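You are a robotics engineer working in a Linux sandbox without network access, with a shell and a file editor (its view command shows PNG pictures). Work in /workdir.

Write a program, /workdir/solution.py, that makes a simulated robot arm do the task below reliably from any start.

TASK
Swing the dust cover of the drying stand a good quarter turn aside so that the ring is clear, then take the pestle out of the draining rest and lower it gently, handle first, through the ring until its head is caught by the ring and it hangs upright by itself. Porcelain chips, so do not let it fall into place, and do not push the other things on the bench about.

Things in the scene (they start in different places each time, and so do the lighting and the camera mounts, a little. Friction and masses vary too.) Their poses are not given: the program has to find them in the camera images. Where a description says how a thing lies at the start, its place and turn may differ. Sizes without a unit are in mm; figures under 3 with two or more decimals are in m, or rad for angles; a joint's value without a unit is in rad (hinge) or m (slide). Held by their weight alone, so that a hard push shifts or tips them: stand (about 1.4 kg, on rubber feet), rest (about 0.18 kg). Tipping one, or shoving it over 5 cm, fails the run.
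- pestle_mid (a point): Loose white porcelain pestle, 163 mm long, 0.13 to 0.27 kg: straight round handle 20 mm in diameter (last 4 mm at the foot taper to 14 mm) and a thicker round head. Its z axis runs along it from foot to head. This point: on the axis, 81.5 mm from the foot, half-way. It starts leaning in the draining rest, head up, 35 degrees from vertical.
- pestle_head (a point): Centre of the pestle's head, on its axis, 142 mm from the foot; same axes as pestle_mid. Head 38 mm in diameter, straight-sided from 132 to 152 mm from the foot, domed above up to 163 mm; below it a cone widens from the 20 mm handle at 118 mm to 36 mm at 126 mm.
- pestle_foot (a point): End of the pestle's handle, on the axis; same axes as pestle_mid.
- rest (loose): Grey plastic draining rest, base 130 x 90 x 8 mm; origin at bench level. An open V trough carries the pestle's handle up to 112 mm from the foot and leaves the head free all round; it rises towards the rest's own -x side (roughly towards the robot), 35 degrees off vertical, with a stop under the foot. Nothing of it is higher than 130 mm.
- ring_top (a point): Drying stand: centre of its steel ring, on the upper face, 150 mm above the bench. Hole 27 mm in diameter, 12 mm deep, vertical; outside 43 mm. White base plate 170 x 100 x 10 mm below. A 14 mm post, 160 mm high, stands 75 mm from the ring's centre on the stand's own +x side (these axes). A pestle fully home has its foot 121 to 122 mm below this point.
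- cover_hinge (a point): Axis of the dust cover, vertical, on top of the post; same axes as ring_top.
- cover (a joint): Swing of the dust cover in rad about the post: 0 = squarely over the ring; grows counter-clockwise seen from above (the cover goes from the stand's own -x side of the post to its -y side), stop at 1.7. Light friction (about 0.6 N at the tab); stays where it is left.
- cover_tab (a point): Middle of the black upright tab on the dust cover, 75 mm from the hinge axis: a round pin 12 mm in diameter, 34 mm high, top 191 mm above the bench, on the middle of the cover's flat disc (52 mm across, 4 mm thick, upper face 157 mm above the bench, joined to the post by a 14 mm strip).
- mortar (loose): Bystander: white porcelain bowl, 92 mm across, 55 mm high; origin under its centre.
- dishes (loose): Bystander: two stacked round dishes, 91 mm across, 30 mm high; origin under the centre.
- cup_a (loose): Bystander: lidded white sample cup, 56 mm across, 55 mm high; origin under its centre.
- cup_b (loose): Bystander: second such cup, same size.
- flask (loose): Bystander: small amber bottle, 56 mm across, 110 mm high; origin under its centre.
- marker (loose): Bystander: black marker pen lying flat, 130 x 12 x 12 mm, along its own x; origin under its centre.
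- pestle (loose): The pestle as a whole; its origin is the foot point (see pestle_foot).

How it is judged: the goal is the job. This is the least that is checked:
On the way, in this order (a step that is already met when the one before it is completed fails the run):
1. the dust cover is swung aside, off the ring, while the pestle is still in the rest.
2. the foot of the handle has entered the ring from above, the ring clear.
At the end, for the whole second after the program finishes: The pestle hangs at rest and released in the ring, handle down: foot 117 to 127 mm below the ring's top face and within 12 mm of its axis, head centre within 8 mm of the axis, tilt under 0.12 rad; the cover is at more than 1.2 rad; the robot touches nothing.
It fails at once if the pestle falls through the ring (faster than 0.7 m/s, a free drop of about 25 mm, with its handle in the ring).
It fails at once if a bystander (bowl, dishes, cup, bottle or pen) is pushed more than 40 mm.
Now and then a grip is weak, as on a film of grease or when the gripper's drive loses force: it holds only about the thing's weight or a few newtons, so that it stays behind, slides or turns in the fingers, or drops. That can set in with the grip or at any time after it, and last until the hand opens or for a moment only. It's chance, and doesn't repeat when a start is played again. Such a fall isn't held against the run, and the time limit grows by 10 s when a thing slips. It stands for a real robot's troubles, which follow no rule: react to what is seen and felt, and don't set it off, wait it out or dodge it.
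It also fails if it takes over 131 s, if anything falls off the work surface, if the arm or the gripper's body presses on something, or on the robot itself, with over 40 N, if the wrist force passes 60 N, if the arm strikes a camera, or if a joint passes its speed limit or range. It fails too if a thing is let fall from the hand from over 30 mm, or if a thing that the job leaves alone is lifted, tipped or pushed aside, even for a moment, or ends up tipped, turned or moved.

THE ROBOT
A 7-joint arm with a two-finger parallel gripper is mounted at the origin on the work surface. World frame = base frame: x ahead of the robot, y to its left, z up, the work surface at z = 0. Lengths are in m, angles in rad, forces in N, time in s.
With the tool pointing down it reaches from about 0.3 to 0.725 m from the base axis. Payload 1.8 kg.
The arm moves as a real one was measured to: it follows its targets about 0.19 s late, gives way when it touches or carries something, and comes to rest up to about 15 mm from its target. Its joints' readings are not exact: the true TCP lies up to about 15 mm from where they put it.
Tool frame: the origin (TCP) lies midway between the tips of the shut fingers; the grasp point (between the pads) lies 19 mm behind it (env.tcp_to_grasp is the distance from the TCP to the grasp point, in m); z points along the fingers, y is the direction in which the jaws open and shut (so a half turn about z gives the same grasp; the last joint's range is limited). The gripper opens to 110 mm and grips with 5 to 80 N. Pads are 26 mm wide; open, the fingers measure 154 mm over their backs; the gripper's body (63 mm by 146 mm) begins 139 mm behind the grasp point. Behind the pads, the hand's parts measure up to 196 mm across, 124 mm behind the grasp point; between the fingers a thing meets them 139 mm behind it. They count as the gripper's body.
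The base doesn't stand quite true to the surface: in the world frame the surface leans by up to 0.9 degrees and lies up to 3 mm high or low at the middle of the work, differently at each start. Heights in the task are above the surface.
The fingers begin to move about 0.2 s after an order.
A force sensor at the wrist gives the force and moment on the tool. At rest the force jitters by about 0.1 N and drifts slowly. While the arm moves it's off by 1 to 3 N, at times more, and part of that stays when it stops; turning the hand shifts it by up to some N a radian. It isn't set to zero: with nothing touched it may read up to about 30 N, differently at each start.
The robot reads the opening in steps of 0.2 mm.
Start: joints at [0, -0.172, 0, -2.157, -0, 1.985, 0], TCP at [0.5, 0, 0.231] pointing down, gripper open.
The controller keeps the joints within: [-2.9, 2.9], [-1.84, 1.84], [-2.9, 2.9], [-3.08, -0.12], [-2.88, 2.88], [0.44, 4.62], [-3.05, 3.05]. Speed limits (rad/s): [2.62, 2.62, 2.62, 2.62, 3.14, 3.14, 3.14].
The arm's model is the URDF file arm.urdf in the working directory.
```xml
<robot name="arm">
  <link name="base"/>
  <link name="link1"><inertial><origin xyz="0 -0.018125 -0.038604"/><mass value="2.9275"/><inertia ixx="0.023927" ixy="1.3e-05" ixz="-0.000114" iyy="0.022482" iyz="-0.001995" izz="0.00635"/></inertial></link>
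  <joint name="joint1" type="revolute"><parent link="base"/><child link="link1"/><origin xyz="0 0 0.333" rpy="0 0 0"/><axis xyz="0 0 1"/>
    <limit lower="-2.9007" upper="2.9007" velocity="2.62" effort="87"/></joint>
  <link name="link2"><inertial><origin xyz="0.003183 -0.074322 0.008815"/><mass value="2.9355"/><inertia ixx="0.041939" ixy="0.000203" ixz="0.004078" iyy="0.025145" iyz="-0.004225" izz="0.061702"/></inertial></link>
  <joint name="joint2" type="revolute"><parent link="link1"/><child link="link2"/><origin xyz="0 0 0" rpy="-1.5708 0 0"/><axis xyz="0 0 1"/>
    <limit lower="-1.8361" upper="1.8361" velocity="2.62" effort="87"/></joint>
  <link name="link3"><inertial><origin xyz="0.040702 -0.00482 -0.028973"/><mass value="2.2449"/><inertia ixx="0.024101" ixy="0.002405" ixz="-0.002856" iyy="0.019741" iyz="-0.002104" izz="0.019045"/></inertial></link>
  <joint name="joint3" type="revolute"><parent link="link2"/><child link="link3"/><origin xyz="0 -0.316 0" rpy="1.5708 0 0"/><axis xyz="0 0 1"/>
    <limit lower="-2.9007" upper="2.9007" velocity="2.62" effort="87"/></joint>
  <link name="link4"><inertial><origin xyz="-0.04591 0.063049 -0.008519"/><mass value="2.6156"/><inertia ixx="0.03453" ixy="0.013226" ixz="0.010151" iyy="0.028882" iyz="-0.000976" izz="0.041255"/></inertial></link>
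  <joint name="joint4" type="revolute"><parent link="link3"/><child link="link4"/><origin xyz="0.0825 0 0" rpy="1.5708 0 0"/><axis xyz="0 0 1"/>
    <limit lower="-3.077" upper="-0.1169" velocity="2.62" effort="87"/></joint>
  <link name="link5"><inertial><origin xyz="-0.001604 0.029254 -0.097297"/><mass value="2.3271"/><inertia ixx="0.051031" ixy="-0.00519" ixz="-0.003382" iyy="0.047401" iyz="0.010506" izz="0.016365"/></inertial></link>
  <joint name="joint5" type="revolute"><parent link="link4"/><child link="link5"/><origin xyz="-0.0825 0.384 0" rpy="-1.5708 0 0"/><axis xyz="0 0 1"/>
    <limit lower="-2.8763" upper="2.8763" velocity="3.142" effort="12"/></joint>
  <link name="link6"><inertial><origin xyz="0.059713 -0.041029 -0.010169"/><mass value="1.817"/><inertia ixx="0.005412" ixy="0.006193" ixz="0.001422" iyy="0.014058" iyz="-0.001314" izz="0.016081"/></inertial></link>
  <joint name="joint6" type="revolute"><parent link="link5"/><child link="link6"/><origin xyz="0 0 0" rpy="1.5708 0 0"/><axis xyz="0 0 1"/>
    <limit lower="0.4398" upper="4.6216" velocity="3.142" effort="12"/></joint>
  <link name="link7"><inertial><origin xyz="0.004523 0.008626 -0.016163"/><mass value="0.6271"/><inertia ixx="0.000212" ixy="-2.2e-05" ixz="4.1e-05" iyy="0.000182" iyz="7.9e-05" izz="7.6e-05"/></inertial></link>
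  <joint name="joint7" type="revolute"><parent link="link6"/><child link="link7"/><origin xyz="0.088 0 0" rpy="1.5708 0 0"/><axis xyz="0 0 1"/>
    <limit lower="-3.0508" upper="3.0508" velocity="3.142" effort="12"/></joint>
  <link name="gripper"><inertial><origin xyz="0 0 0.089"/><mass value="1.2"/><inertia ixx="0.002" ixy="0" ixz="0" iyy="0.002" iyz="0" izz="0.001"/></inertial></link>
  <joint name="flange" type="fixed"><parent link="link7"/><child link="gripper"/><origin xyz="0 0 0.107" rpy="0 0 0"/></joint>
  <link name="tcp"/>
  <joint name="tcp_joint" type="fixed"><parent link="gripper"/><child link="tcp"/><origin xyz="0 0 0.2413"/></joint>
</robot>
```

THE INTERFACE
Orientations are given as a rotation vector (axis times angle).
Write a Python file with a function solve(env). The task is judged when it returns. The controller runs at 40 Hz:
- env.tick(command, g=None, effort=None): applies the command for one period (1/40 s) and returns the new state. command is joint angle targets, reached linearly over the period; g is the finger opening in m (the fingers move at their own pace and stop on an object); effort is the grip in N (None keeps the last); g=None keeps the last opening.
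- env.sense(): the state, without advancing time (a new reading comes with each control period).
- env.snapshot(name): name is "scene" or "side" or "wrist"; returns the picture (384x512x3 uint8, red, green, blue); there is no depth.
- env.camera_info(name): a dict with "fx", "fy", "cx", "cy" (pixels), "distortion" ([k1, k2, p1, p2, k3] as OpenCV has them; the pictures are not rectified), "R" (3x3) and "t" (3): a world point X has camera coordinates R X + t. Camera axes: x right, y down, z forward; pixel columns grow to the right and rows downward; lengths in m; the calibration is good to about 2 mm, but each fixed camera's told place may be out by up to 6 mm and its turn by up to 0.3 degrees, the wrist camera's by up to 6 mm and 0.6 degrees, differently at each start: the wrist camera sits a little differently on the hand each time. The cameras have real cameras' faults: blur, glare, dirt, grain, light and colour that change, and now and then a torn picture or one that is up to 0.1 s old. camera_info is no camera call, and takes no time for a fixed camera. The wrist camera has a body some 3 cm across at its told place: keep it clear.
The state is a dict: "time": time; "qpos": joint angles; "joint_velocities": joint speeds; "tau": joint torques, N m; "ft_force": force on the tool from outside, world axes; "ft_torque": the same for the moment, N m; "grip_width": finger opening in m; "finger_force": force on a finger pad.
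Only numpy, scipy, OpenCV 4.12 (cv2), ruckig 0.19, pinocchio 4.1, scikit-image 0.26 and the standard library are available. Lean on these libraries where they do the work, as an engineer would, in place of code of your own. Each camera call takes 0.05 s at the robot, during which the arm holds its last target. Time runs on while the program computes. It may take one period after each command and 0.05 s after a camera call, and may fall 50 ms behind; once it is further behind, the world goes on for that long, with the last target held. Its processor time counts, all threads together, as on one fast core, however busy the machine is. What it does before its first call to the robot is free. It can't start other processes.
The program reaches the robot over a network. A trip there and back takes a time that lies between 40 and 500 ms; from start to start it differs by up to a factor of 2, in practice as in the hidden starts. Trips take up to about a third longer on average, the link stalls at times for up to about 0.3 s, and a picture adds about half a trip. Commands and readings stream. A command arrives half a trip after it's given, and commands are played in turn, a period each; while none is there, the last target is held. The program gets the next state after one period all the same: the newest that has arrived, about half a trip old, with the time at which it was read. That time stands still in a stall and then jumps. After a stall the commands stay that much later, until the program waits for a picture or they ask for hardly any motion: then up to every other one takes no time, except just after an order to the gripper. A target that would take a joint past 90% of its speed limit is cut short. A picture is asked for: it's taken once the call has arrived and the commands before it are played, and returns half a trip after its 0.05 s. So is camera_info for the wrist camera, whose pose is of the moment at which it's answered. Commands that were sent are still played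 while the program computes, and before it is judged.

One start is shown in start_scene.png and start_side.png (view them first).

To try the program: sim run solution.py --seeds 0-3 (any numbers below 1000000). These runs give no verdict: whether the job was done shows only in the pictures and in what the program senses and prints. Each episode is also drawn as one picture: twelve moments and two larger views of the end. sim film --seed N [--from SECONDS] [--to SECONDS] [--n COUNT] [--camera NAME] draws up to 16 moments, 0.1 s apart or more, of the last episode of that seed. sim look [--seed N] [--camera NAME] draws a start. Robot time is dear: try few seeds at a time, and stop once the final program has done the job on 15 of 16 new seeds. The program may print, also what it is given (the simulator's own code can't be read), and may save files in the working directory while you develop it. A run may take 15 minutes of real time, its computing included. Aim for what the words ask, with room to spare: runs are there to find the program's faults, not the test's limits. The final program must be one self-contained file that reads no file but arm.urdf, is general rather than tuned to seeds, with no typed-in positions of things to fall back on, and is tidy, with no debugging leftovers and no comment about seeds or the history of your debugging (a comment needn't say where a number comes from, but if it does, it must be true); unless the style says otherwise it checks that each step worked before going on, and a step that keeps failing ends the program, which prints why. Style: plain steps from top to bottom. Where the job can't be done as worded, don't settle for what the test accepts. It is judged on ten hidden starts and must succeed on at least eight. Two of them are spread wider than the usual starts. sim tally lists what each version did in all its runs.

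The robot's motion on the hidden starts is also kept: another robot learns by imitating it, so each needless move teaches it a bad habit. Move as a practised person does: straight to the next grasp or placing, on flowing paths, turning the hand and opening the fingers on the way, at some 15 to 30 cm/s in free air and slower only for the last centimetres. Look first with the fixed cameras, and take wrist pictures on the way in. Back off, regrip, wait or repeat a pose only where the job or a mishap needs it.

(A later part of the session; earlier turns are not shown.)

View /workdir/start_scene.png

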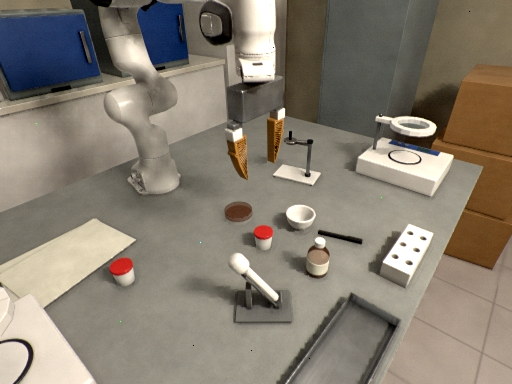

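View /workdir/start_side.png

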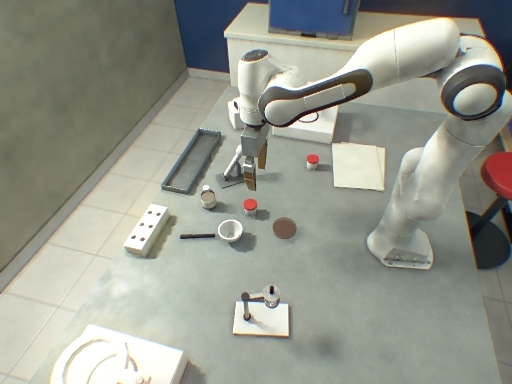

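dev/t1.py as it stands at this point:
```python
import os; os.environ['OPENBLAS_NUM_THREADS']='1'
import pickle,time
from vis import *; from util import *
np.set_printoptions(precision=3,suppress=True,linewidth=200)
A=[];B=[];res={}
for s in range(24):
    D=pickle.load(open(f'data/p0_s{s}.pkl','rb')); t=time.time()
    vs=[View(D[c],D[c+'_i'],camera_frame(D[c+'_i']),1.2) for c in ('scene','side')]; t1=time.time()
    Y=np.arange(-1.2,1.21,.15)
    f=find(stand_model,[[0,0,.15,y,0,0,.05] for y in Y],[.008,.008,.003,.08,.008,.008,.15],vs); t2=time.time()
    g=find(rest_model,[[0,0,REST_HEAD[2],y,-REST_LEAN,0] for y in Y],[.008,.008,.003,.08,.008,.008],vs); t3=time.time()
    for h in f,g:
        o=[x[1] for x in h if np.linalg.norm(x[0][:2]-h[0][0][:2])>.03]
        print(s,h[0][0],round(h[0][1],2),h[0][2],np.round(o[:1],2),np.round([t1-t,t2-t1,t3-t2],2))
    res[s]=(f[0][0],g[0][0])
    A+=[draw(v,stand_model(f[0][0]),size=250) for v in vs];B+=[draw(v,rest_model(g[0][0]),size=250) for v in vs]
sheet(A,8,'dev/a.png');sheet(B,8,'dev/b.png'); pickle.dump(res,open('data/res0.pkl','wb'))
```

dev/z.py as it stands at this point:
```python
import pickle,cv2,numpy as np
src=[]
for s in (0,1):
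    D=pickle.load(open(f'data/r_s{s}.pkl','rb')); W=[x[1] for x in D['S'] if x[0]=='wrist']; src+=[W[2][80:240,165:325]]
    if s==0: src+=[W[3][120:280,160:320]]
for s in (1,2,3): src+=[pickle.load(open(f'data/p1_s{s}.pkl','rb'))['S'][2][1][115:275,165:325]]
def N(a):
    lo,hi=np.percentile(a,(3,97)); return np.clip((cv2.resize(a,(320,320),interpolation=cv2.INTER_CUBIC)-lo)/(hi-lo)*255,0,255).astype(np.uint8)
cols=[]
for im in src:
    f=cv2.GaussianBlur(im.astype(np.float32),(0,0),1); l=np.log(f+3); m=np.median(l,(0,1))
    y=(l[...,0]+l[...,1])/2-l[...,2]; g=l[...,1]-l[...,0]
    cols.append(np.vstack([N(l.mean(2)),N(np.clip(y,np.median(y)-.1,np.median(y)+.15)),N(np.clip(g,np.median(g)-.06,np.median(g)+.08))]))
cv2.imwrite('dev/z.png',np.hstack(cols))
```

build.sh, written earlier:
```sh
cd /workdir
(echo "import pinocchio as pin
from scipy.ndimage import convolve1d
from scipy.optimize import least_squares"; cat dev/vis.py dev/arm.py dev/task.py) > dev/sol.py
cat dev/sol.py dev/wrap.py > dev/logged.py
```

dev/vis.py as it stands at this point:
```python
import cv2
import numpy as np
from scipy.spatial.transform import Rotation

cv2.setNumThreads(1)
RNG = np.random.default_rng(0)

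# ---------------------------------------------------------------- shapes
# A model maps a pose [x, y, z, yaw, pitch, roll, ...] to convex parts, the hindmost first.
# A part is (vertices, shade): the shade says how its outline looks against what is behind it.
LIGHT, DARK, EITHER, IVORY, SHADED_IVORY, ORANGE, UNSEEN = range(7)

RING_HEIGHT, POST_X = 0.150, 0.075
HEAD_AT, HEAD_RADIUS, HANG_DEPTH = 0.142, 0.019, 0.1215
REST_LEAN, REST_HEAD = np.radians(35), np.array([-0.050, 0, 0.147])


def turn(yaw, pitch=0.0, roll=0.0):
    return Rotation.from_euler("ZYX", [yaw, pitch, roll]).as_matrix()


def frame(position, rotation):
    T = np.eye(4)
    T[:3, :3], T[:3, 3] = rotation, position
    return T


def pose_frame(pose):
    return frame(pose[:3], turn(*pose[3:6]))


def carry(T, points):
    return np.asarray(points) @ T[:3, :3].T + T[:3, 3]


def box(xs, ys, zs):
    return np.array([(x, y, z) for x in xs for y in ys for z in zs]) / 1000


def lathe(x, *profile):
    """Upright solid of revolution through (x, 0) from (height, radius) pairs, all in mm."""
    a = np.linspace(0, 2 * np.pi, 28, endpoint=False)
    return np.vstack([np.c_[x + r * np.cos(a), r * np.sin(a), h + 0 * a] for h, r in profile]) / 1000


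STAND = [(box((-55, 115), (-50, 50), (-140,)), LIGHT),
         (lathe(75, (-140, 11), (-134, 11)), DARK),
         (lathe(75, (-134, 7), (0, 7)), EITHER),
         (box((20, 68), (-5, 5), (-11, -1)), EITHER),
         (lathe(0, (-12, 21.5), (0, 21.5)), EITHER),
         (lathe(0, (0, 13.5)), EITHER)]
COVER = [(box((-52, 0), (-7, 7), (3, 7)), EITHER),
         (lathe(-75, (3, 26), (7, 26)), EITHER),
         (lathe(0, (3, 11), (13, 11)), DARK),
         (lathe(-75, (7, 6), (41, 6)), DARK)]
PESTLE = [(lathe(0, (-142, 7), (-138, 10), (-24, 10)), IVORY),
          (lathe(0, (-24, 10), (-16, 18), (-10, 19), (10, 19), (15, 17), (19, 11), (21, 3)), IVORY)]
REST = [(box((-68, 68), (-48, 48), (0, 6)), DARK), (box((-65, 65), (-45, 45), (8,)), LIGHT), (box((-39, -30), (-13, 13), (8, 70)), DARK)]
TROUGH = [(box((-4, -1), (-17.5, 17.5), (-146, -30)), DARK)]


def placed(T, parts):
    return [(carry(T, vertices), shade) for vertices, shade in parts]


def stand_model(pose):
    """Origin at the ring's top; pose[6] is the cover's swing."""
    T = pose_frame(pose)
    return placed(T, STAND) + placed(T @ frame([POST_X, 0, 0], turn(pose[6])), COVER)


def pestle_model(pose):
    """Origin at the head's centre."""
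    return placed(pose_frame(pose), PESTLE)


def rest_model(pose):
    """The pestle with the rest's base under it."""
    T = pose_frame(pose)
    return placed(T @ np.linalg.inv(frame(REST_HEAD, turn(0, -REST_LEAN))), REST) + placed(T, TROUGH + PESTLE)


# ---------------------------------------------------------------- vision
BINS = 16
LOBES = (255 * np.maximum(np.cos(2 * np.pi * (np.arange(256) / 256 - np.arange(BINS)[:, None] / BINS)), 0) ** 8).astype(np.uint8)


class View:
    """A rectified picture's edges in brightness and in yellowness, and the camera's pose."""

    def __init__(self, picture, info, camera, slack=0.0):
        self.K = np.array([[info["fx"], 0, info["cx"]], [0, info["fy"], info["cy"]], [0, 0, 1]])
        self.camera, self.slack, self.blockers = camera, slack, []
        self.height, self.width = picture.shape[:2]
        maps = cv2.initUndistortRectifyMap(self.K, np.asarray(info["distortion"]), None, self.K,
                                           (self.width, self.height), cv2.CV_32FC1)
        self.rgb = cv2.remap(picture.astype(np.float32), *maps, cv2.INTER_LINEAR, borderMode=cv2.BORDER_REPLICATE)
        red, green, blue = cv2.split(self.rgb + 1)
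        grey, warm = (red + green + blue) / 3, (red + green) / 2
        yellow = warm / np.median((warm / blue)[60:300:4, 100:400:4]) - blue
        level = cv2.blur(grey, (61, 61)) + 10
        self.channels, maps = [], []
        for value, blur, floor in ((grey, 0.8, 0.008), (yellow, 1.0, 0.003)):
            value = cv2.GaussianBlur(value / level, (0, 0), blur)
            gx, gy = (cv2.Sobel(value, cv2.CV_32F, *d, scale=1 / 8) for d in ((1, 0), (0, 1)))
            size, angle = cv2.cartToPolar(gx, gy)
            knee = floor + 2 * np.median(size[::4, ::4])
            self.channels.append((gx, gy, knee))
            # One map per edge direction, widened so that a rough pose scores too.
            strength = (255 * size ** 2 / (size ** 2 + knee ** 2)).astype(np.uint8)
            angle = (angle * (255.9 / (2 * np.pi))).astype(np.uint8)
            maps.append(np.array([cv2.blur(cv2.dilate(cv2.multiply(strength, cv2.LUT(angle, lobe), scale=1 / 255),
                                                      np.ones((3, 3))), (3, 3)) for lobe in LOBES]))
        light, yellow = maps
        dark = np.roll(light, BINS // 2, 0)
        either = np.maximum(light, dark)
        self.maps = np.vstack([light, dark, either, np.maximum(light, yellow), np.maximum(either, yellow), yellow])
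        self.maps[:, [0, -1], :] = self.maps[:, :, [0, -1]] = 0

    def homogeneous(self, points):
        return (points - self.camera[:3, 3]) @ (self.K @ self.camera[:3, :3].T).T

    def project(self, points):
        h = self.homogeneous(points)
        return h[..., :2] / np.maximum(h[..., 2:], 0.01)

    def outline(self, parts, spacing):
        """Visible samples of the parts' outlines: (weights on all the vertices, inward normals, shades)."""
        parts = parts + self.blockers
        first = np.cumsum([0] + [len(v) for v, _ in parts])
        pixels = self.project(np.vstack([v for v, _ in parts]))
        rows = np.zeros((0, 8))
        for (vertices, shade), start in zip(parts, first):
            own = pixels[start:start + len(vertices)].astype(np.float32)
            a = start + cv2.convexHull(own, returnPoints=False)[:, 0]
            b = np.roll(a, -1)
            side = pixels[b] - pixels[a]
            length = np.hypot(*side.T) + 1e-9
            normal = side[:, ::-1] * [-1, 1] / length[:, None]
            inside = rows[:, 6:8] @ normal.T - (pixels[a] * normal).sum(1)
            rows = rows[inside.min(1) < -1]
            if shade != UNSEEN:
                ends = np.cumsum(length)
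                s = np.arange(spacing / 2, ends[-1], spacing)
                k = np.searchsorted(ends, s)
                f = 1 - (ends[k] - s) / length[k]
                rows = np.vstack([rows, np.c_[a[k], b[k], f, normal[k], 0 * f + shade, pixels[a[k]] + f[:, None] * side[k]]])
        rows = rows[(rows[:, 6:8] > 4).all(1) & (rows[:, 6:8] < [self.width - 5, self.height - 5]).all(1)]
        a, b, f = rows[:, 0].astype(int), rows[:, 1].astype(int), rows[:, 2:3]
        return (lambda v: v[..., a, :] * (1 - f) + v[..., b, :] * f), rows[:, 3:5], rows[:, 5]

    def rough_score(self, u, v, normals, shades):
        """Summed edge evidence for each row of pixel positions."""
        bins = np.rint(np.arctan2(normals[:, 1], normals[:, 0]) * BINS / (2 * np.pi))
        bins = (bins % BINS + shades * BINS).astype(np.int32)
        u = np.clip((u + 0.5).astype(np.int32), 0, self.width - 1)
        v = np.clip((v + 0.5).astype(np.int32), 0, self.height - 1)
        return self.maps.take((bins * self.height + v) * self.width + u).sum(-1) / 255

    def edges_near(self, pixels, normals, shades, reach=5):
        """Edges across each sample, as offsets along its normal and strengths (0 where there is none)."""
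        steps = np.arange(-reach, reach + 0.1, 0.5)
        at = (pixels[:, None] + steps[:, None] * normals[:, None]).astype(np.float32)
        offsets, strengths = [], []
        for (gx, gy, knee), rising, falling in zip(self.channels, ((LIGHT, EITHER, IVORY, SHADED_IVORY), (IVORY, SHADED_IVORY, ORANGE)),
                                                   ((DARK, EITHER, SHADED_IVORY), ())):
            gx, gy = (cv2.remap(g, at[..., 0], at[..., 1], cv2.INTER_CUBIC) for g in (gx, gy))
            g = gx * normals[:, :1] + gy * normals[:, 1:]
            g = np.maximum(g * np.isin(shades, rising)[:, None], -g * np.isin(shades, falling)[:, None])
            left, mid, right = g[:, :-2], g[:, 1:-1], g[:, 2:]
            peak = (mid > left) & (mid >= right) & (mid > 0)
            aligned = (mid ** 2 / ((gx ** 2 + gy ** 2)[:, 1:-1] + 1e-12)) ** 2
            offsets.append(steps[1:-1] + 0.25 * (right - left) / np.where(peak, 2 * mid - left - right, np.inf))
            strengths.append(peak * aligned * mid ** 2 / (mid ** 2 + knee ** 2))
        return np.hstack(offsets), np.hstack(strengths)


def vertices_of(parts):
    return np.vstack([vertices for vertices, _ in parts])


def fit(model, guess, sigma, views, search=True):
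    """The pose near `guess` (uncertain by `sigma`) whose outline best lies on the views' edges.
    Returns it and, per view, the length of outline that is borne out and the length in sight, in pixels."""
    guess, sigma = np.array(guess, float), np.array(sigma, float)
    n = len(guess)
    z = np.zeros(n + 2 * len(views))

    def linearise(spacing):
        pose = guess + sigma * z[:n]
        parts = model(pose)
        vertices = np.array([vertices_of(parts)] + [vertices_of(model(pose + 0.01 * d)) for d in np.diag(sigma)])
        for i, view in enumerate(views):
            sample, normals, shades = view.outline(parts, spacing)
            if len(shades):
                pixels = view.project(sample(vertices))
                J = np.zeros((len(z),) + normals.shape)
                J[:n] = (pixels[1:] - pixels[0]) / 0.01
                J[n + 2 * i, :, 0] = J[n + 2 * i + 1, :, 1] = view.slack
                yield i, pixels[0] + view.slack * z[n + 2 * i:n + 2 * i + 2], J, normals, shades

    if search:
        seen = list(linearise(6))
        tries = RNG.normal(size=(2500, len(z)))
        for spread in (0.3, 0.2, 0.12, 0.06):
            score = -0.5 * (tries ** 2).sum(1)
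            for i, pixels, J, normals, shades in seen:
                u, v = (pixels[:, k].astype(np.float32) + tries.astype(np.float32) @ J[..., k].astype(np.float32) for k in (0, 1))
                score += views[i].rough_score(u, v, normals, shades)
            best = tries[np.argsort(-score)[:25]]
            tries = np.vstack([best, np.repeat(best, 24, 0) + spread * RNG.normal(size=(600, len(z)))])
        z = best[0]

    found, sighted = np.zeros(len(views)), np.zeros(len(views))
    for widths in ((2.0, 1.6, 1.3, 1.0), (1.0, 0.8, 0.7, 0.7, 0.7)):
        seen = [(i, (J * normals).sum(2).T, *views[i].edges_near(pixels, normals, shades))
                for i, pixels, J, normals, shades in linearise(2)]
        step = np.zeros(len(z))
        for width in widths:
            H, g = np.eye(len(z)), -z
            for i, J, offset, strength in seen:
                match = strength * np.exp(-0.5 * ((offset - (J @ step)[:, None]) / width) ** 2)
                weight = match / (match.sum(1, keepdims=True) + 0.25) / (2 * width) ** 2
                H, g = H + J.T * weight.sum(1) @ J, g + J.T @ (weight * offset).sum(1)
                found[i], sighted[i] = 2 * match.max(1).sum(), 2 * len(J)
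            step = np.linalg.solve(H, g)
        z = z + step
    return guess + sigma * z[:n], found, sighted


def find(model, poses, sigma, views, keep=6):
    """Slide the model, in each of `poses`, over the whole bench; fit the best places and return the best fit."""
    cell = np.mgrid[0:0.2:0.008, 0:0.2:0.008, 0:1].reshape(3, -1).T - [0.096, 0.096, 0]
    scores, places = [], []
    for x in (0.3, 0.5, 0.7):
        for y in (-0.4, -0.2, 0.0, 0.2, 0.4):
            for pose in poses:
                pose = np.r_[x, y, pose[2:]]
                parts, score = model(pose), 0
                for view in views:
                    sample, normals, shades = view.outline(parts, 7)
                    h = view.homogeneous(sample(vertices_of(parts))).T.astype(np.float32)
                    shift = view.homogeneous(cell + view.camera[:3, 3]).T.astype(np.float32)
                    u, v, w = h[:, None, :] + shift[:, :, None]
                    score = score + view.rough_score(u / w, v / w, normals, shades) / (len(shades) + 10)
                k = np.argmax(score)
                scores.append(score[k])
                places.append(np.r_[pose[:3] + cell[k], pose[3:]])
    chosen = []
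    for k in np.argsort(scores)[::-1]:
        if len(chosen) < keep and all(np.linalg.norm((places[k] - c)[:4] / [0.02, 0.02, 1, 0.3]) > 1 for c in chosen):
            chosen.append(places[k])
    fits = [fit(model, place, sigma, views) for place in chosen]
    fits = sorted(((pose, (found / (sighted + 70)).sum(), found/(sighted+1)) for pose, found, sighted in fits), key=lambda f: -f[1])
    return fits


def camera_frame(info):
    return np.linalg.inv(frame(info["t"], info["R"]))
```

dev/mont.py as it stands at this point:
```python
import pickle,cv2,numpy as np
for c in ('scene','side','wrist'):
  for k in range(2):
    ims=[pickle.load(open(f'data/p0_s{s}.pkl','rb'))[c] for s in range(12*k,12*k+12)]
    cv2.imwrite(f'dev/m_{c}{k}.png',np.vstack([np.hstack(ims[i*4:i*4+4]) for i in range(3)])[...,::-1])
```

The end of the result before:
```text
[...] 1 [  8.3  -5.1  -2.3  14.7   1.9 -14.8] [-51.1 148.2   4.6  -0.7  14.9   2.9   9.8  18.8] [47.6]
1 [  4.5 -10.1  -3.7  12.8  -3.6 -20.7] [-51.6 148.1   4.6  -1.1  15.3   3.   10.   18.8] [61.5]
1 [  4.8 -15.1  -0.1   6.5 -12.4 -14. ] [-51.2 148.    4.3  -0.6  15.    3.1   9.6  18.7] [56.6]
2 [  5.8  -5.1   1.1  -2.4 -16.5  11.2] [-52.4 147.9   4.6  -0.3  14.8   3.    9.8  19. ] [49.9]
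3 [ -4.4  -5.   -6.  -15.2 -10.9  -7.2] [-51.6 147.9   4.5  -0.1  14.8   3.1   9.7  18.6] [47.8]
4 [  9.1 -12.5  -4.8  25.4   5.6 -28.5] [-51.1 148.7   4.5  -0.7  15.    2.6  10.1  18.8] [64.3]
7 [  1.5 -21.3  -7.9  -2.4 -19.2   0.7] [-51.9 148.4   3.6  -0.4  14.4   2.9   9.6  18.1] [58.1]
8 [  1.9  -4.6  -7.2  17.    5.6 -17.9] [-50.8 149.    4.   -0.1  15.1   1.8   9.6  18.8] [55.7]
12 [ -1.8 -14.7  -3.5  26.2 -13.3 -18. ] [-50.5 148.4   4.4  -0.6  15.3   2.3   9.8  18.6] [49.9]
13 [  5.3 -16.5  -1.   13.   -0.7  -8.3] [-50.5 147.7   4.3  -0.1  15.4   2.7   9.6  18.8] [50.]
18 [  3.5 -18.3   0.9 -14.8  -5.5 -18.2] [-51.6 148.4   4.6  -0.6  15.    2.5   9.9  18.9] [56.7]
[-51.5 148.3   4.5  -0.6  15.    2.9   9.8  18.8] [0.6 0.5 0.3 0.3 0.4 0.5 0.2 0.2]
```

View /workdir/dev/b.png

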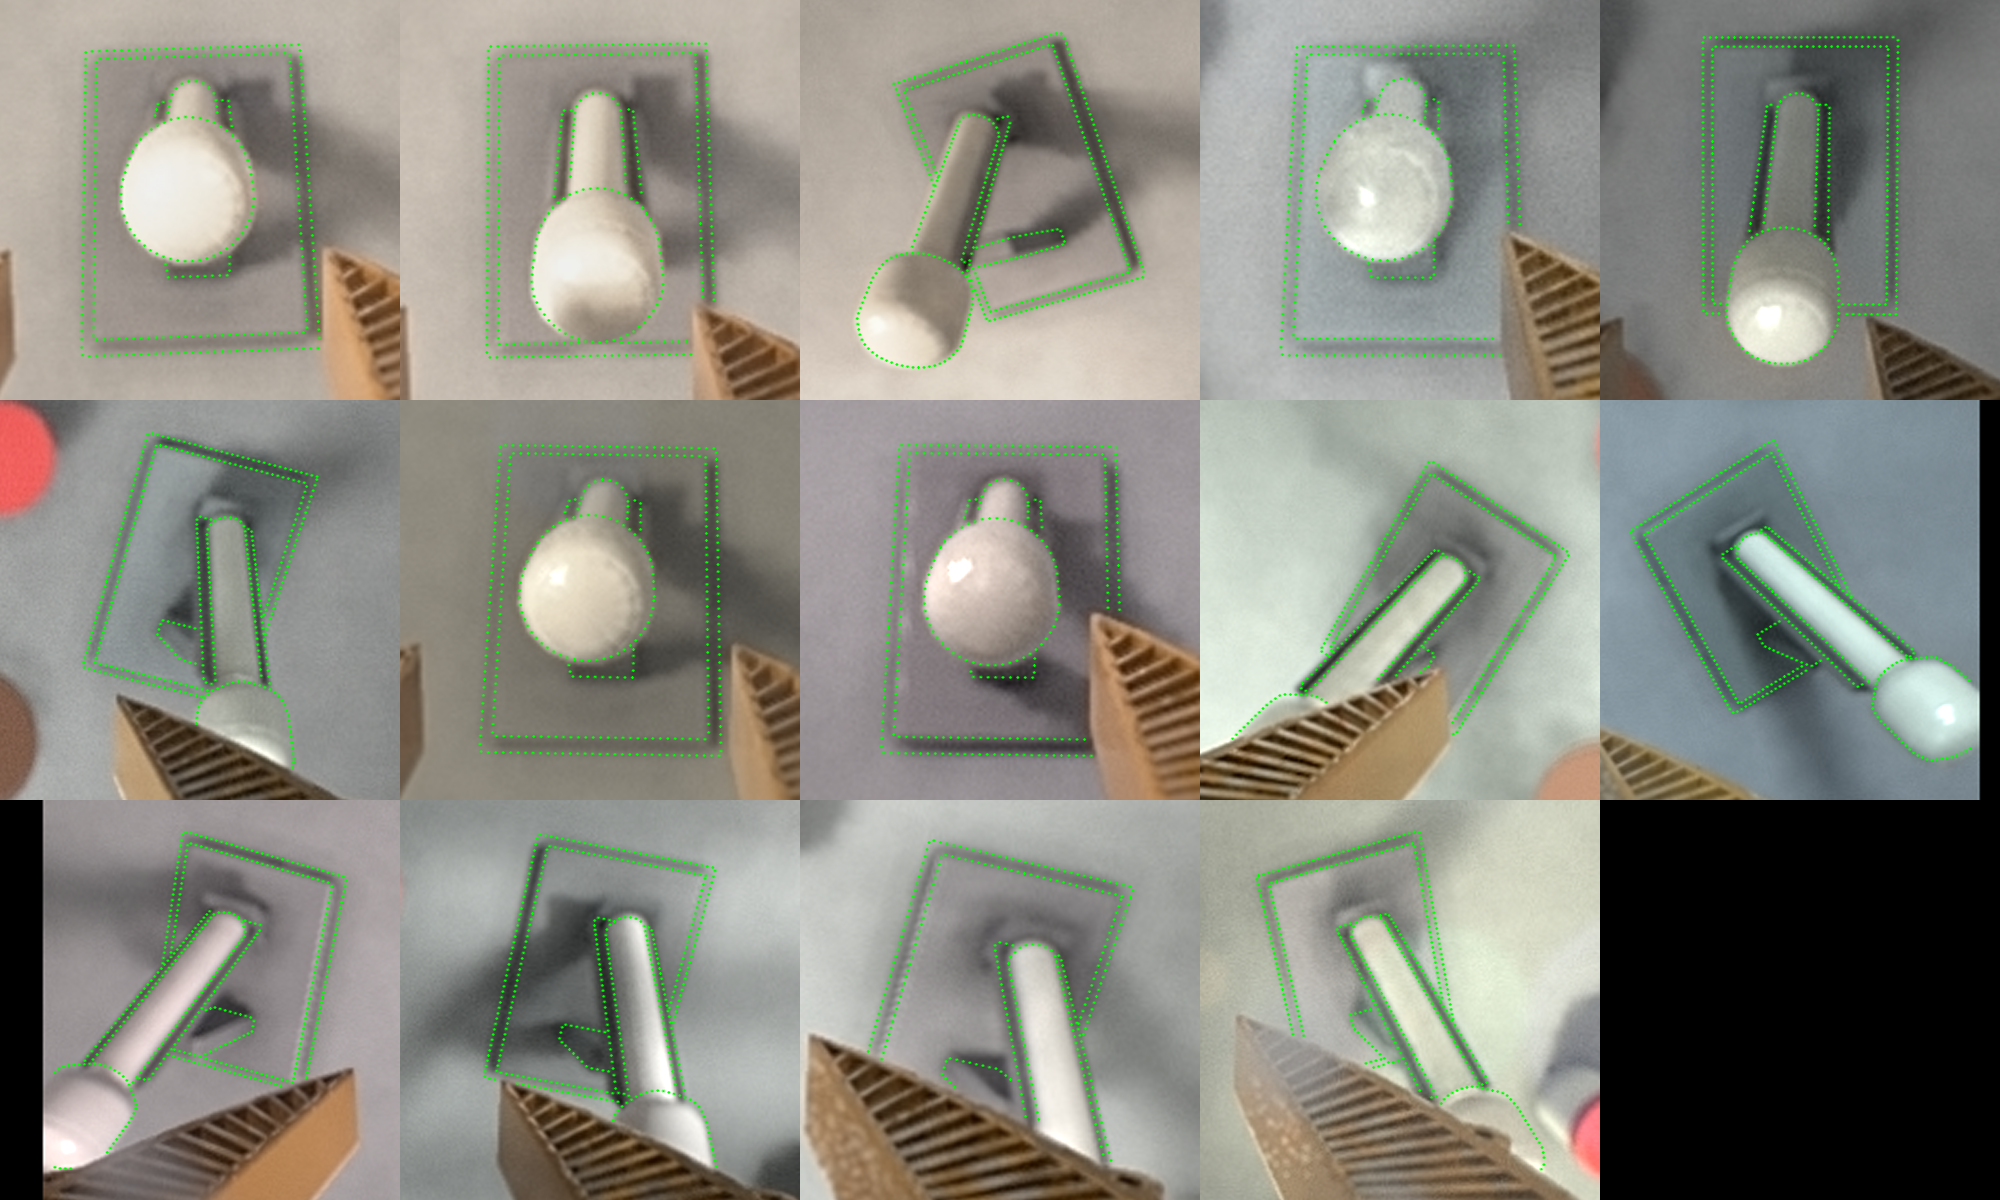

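```bash
cd /workdir; ls . dev; python - <<'E'
s=open('dev/vis.py').read()
s=s.replace("np.array([-0.050, 0, 0.147])","np.array([-0.0515, 0, 0.148])")
s=s.replace("box((-68, 68), (-48, 48), (0, 6))","box((-69, 69), (-49, 49), (0, 6))").replace("box((-65, 65), (-45, 45), (8,))","box((-64.5, 64.5), (-44.5, 44.5), (8,))")
s=s.replace("box((-4, -1), (-17.5, 17.5), (-146, -30))","box((-3, 0), (-15.5, 15.5), (-146, -30))")
open('dev/vis.py','w').write(s)
E
sh dev/build.sh; python dev/t1.py; sim tally
```

```text
.:
arm.urdf
data
dev
pics
start_scene.png
start_side.png

dev:
a.png
arm.py
b.png
bp.py
build.sh
kin.py
logged.py
m_scene0.png
m_scene1.png
m_side0.png
m_side1.png
m_wrist0.png
m_wrist1.png
mont.py
plot.py
probe0.py
probe1.py
ren.py
run.sh
show.py
sol.py
t1.py
t2.py
t3.py
t4.py
t5.py
t6.py
t7.py
t8.py
task.py
util.py
vis.py
wrap.py
z.png
z.py
0 [ 0.485 -0.167  0.151 -0.446  0.003  0.002  0.02 ] 1.03 [0.735 0.508] [0.3] [0.13 1.47 1.05]
0 [ 0.518  0.18   0.149  0.262 -0.612 -0.002] 0.67 [0.384 0.422] [0.29] [0.13 1.47 1.05]
1 [0.424 0.305 0.149 0.406 0.008 0.003 0.266] 1.16 [0.725 0.673] [0.44] [0.13 1.5  1.25]
1 [ 0.464 -0.108  0.147 -0.254 -0.611  0.003] 0.82 [0.583 0.407] [0.38] [0.13 1.5  1.25]
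2 [ 0.406 -0.352  0.146 -0.372  0.002  0.013  0.207] 1.17 [0.741 0.665] [0.43] [0.07 1.53 1.24]
2 [ 0.522  0.247  0.148 -0.426 -0.615  0.002] 0.73 [0.512 0.371] [0.42] [0.07 1.53 1.24]
3 [ 0.53   0.208  0.149  0.069 -0.01   0.001  0.2  ] 1.24 [0.75  0.741] [0.44] [0.06 1.53 1.22]
3 [ 0.5   -0.359  0.144 -0.056 -0.609  0.008] 0.75 [0.56  0.328] [0.45] [0.06 1.53 1.22]
4 [ 0.554 -0.153  0.151 -0.374  0.005 -0.007  0.232] 1.01 [0.737 0.475] [0.44] [0.09 1.52 1.28]
4 [ 0.442  0.168  0.149 -0.581 -0.61  -0.003] 0.65 [0.492 0.3  ] [0.4] [0.09 1.52 1.28]
5 [ 0.408  0.294  0.151 -0.201  0.002  0.003  0.327] 1.17 [0.72  0.704] [0.68] [0.05 1.57 1.27]
5 [ 0.509 -0.227  0.145 -0.852 -0.607  0.007] 0.68 [0.465 0.359] [0.41] [0.05 1.57 1.27]
6 [ 0.389 -0.205  0.152 -0.12   0.001 -0.002  0.287] 1.13 [0.695 0.672] [] [0.06 1.61 1.25]
6 [ 0.451  0.32   0.149 -0.045 -0.611 -0.002] 0.7 [0.426 0.424] [0.45] [0.06 1.61 1.25]
7 [ 0.511  0.338  0.152 -0.25  -0.002  0.006  0.156] 1.21 [0.762 0.712] [] [0.06 1.51 1.22]
7 [ 0.487 -0.206  0.147  0.574 -0.616  0.003] 0.76 [0.472 0.448] [0.41] [0.06 1.51 1.22]
8 [ 0.455 -0.177  0.15   0.253  0.003 -0.005  0.053] 1.15 [0.757 0.627] [0.4] [0.06 1.54 1.28]
8 [ 0.458  0.215  0.146 -0.262 -0.61  -0.002] 0.69 [0.433 0.416] [0.39] [0.06 1.54 1.28]
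9 [ 0.449  0.312  0.149  0.251  0.007 -0.     0.231] 1.17 [0.723 0.685] [0.62] [0.08 1.62 1.26]
9 [ 0.443 -0.351  0.146  0.388 -0.609  0.003] 0.73 [0.507 0.351] [0.4] [0.08 1.62 1.26]
10 [ 0.54  -0.279  0.148 -0.32   0.002 -0.001  0.23 ] 0.85 [0.675 0.329] [0.29] [0.05 1.62 1.27]
10 [ 0.428  0.231  0.148  0.033 -0.613  0.   ] 0.68 [0.417 0.419] [0.3] [0.05 1.62 1.27]
11 [ 0.553 -0.189  0.149 -0.423 -0.003 -0.004  0.081] 0.79 [0.744 0.18 ] [] [0.07 1.65 1.24]
11 [ 0.417  0.356  0.146 -0.596 -0.615 -0.001] 0.64 [0.402 0.37 ] [0.24] [0.07 1.65 1.24]
12 [ 0.554  0.3    0.148 -0.284 -0.004 -0.001  0.081] 1.19 [0.718 0.736] [] [0.07 1.46 1.2 ]
12 [ 0.456 -0.123  0.146 -0.18  -0.61   0.005] 0.76 [0.493 0.417] [0.28] [0.07 1.46 1.2 ]
13 [ 0.511  0.299  0.15  -0.213  0.006 -0.001  0.148] 1.2 [0.734 0.725] [0.41] [0.07 1.61 1.32]
13 [ 0.404 -0.159  0.147 -0.205 -0.611  0.002] 0.76 [0.481 0.442] [0.38] [0.07 1.61 1.32]
14 [ 0.555  0.188  0.15   0.32  -0.004 -0.001  0.236] 1.23 [0.721 0.753] [] [0.05 1.49 1.21]
14 [ 0.546 -0.228  0.148  0.662 -0.613  0.002] 0.52 [0.338 0.288] [0.36] [0.05 1.49 1.21]
15 [ 0.483 -0.311  0.145 -0.417  0.002  0.01   0.287] 1.06 [0.682 0.58 ] [] [0.07 1.67 1.25]
15 [ 0.449  0.295  0.147  0.281 -0.608  0.002] 0.82 [0.46  0.546] [0.37] [0.07 1.67 1.25]
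16 [ 0.402  0.28   0.151 -0.136  0.001 -0.003  0.214] 1.23 [0.744 0.741] [0.48] [0.06 1.53 1.25]
16 [ 0.483 -0.202  0.149  0.63  -0.61  -0.001] 0.68 [0.446 0.372] [0.4] [0.06 1.53 1.25]
17 [ 0.424 -0.322  0.148 -0.122 -0.     0.01   0.31 ] 1.18 [0.709 0.699] [0.63] [0.06 1.52 1.24]
17 [ 0.389  0.238  0.148  0.21  -0.615 -0.001] 0.58 [0.352 0.351] [0.4] [0.06 1.52 1.24]
18 [ 0.484  0.181  0.149 -0.373 -0.002  0.003  0.284] 1.2 [0.744 0.718] [0.62] [0.07 1.51 1.31]
18 [ 0.417 -0.167  0.144  0.282 -0.621  0.005] 0.92 [0.614 0.492] [0.41] [0.07 1.51 1.31]
19 [ 0.482  0.18   0.152 -0.399 -0.002  0.002  0.198] 1.23 [0.74 0.76] [0.48] [0.12 1.55 1.34]
19 [ 0.5   -0.198  0.148  0.03  -0.615  0.007] 0.68 [0.472 0.336] [0.37] [0.12 1.55 1.34]
20 [ 0.399  0.164  0.149  0.022 -0.002 -0.004  0.023] 1.22 [0.72  0.762] [0.61] [0.07 1.51 1.34]
20 [ 0.49  -0.364  0.149  0.647 -0.615  0.003] 0.76 [0.481 0.433] [0.46] [0.07 1.51 1.34]
21 [ 0.58  -0.2    0.151 -0.376  0.003 -0.005  0.068] 0.98 [0.716 0.466] [0.43] [0.1  1.55 1.27]
21 [ 0.548  0.255  0.148 -0.337 -0.612 -0.002] 0.6 [0.44  0.292] [0.38] [0.1  1.55 1.27]
22 [ 0.429  0.338  0.149  0.139  0.004 -0.001  0.114] 1.21 [0.749 0.714] [0.39] [0.09 1.47 1.25]
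22 [ 0.558 -0.253  0.146  0.373 -0.611  0.003] 0.67 [0.526 0.26 ] [0.41] [0.09 1.47 1.25]
23 [ 0.586 -0.243  0.152 -0.351 -0.007 -0.003  0.139] 0.83 [0.694 0.289] [0.38] [0.06 1.5  1.26]
23 [ 0.468  0.35   0.147  0.08  -0.609 -0.004] 0.72 [0.429 0.452] [0.4] [0.06 1.5  1.26]
version 1, dev/probe0.py: 2 runs, on seeds 0-1; peak wrist force 0 N, highest fall 0 mm, largest shift of a thing to be left alone 0 mm
version 2, dev/probe0.py: 24 runs, on seeds 0-23; peak wrist force 0 N, highest fall 0 mm, largest shift of a thing to be left alone 0 mm
version 3, dev/probe1.py: 4 runs, on seeds 0-3; peak wrist force 2 N, highest fall 0 mm, largest shift of a thing to be left alone 0 mm
version 4, dev/logged.py: 2 runs, on seeds 0-1; peak wrist force 10 N, highest fall 0 mm, largest shift of a thing to be left alone 9 mm
The program as it stands hasn't run.
```

```bash
cd /workdir; cat > dev/z.py <<'E'
import pickle,cv2,numpy as np
o=[]
for s,c,x,y in ((22,'scene',215,185),(9,'scene',210,195),(9,'side',170,160),(16,'scene',210,190),(3,'side',160,150),(13,'scene',225,185)):
    im=pickle.load(open(f'data/p0_s{s}.pkl','rb'))[c]
    o.append(cv2.resize(im[y:y+128,x:x+160],None,fx=4,fy=4,interpolation=cv2.INTER_CUBIC))
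cv2.imwrite('dev/z.png',np.vstack([np.hstack(o[:3]),np.hstack(o[3:])])[...,::-1])
E
python dev/z.py; sed -n '/^def fit/,$p' dev/vis.py | head -5
```

View /workdir/dev/z.png

```text
def fit(model, guess, sigma, views, search=True):
    """The pose near `guess` (uncertain by `sigma`) whose outline best lies on the views' edges.
    Returns it and, per view, the length of outline that is borne out and the length in sight, in pixels."""
    guess, sigma = np.array(guess, float), np.array(sigma, float)
    n = len(guess)
```

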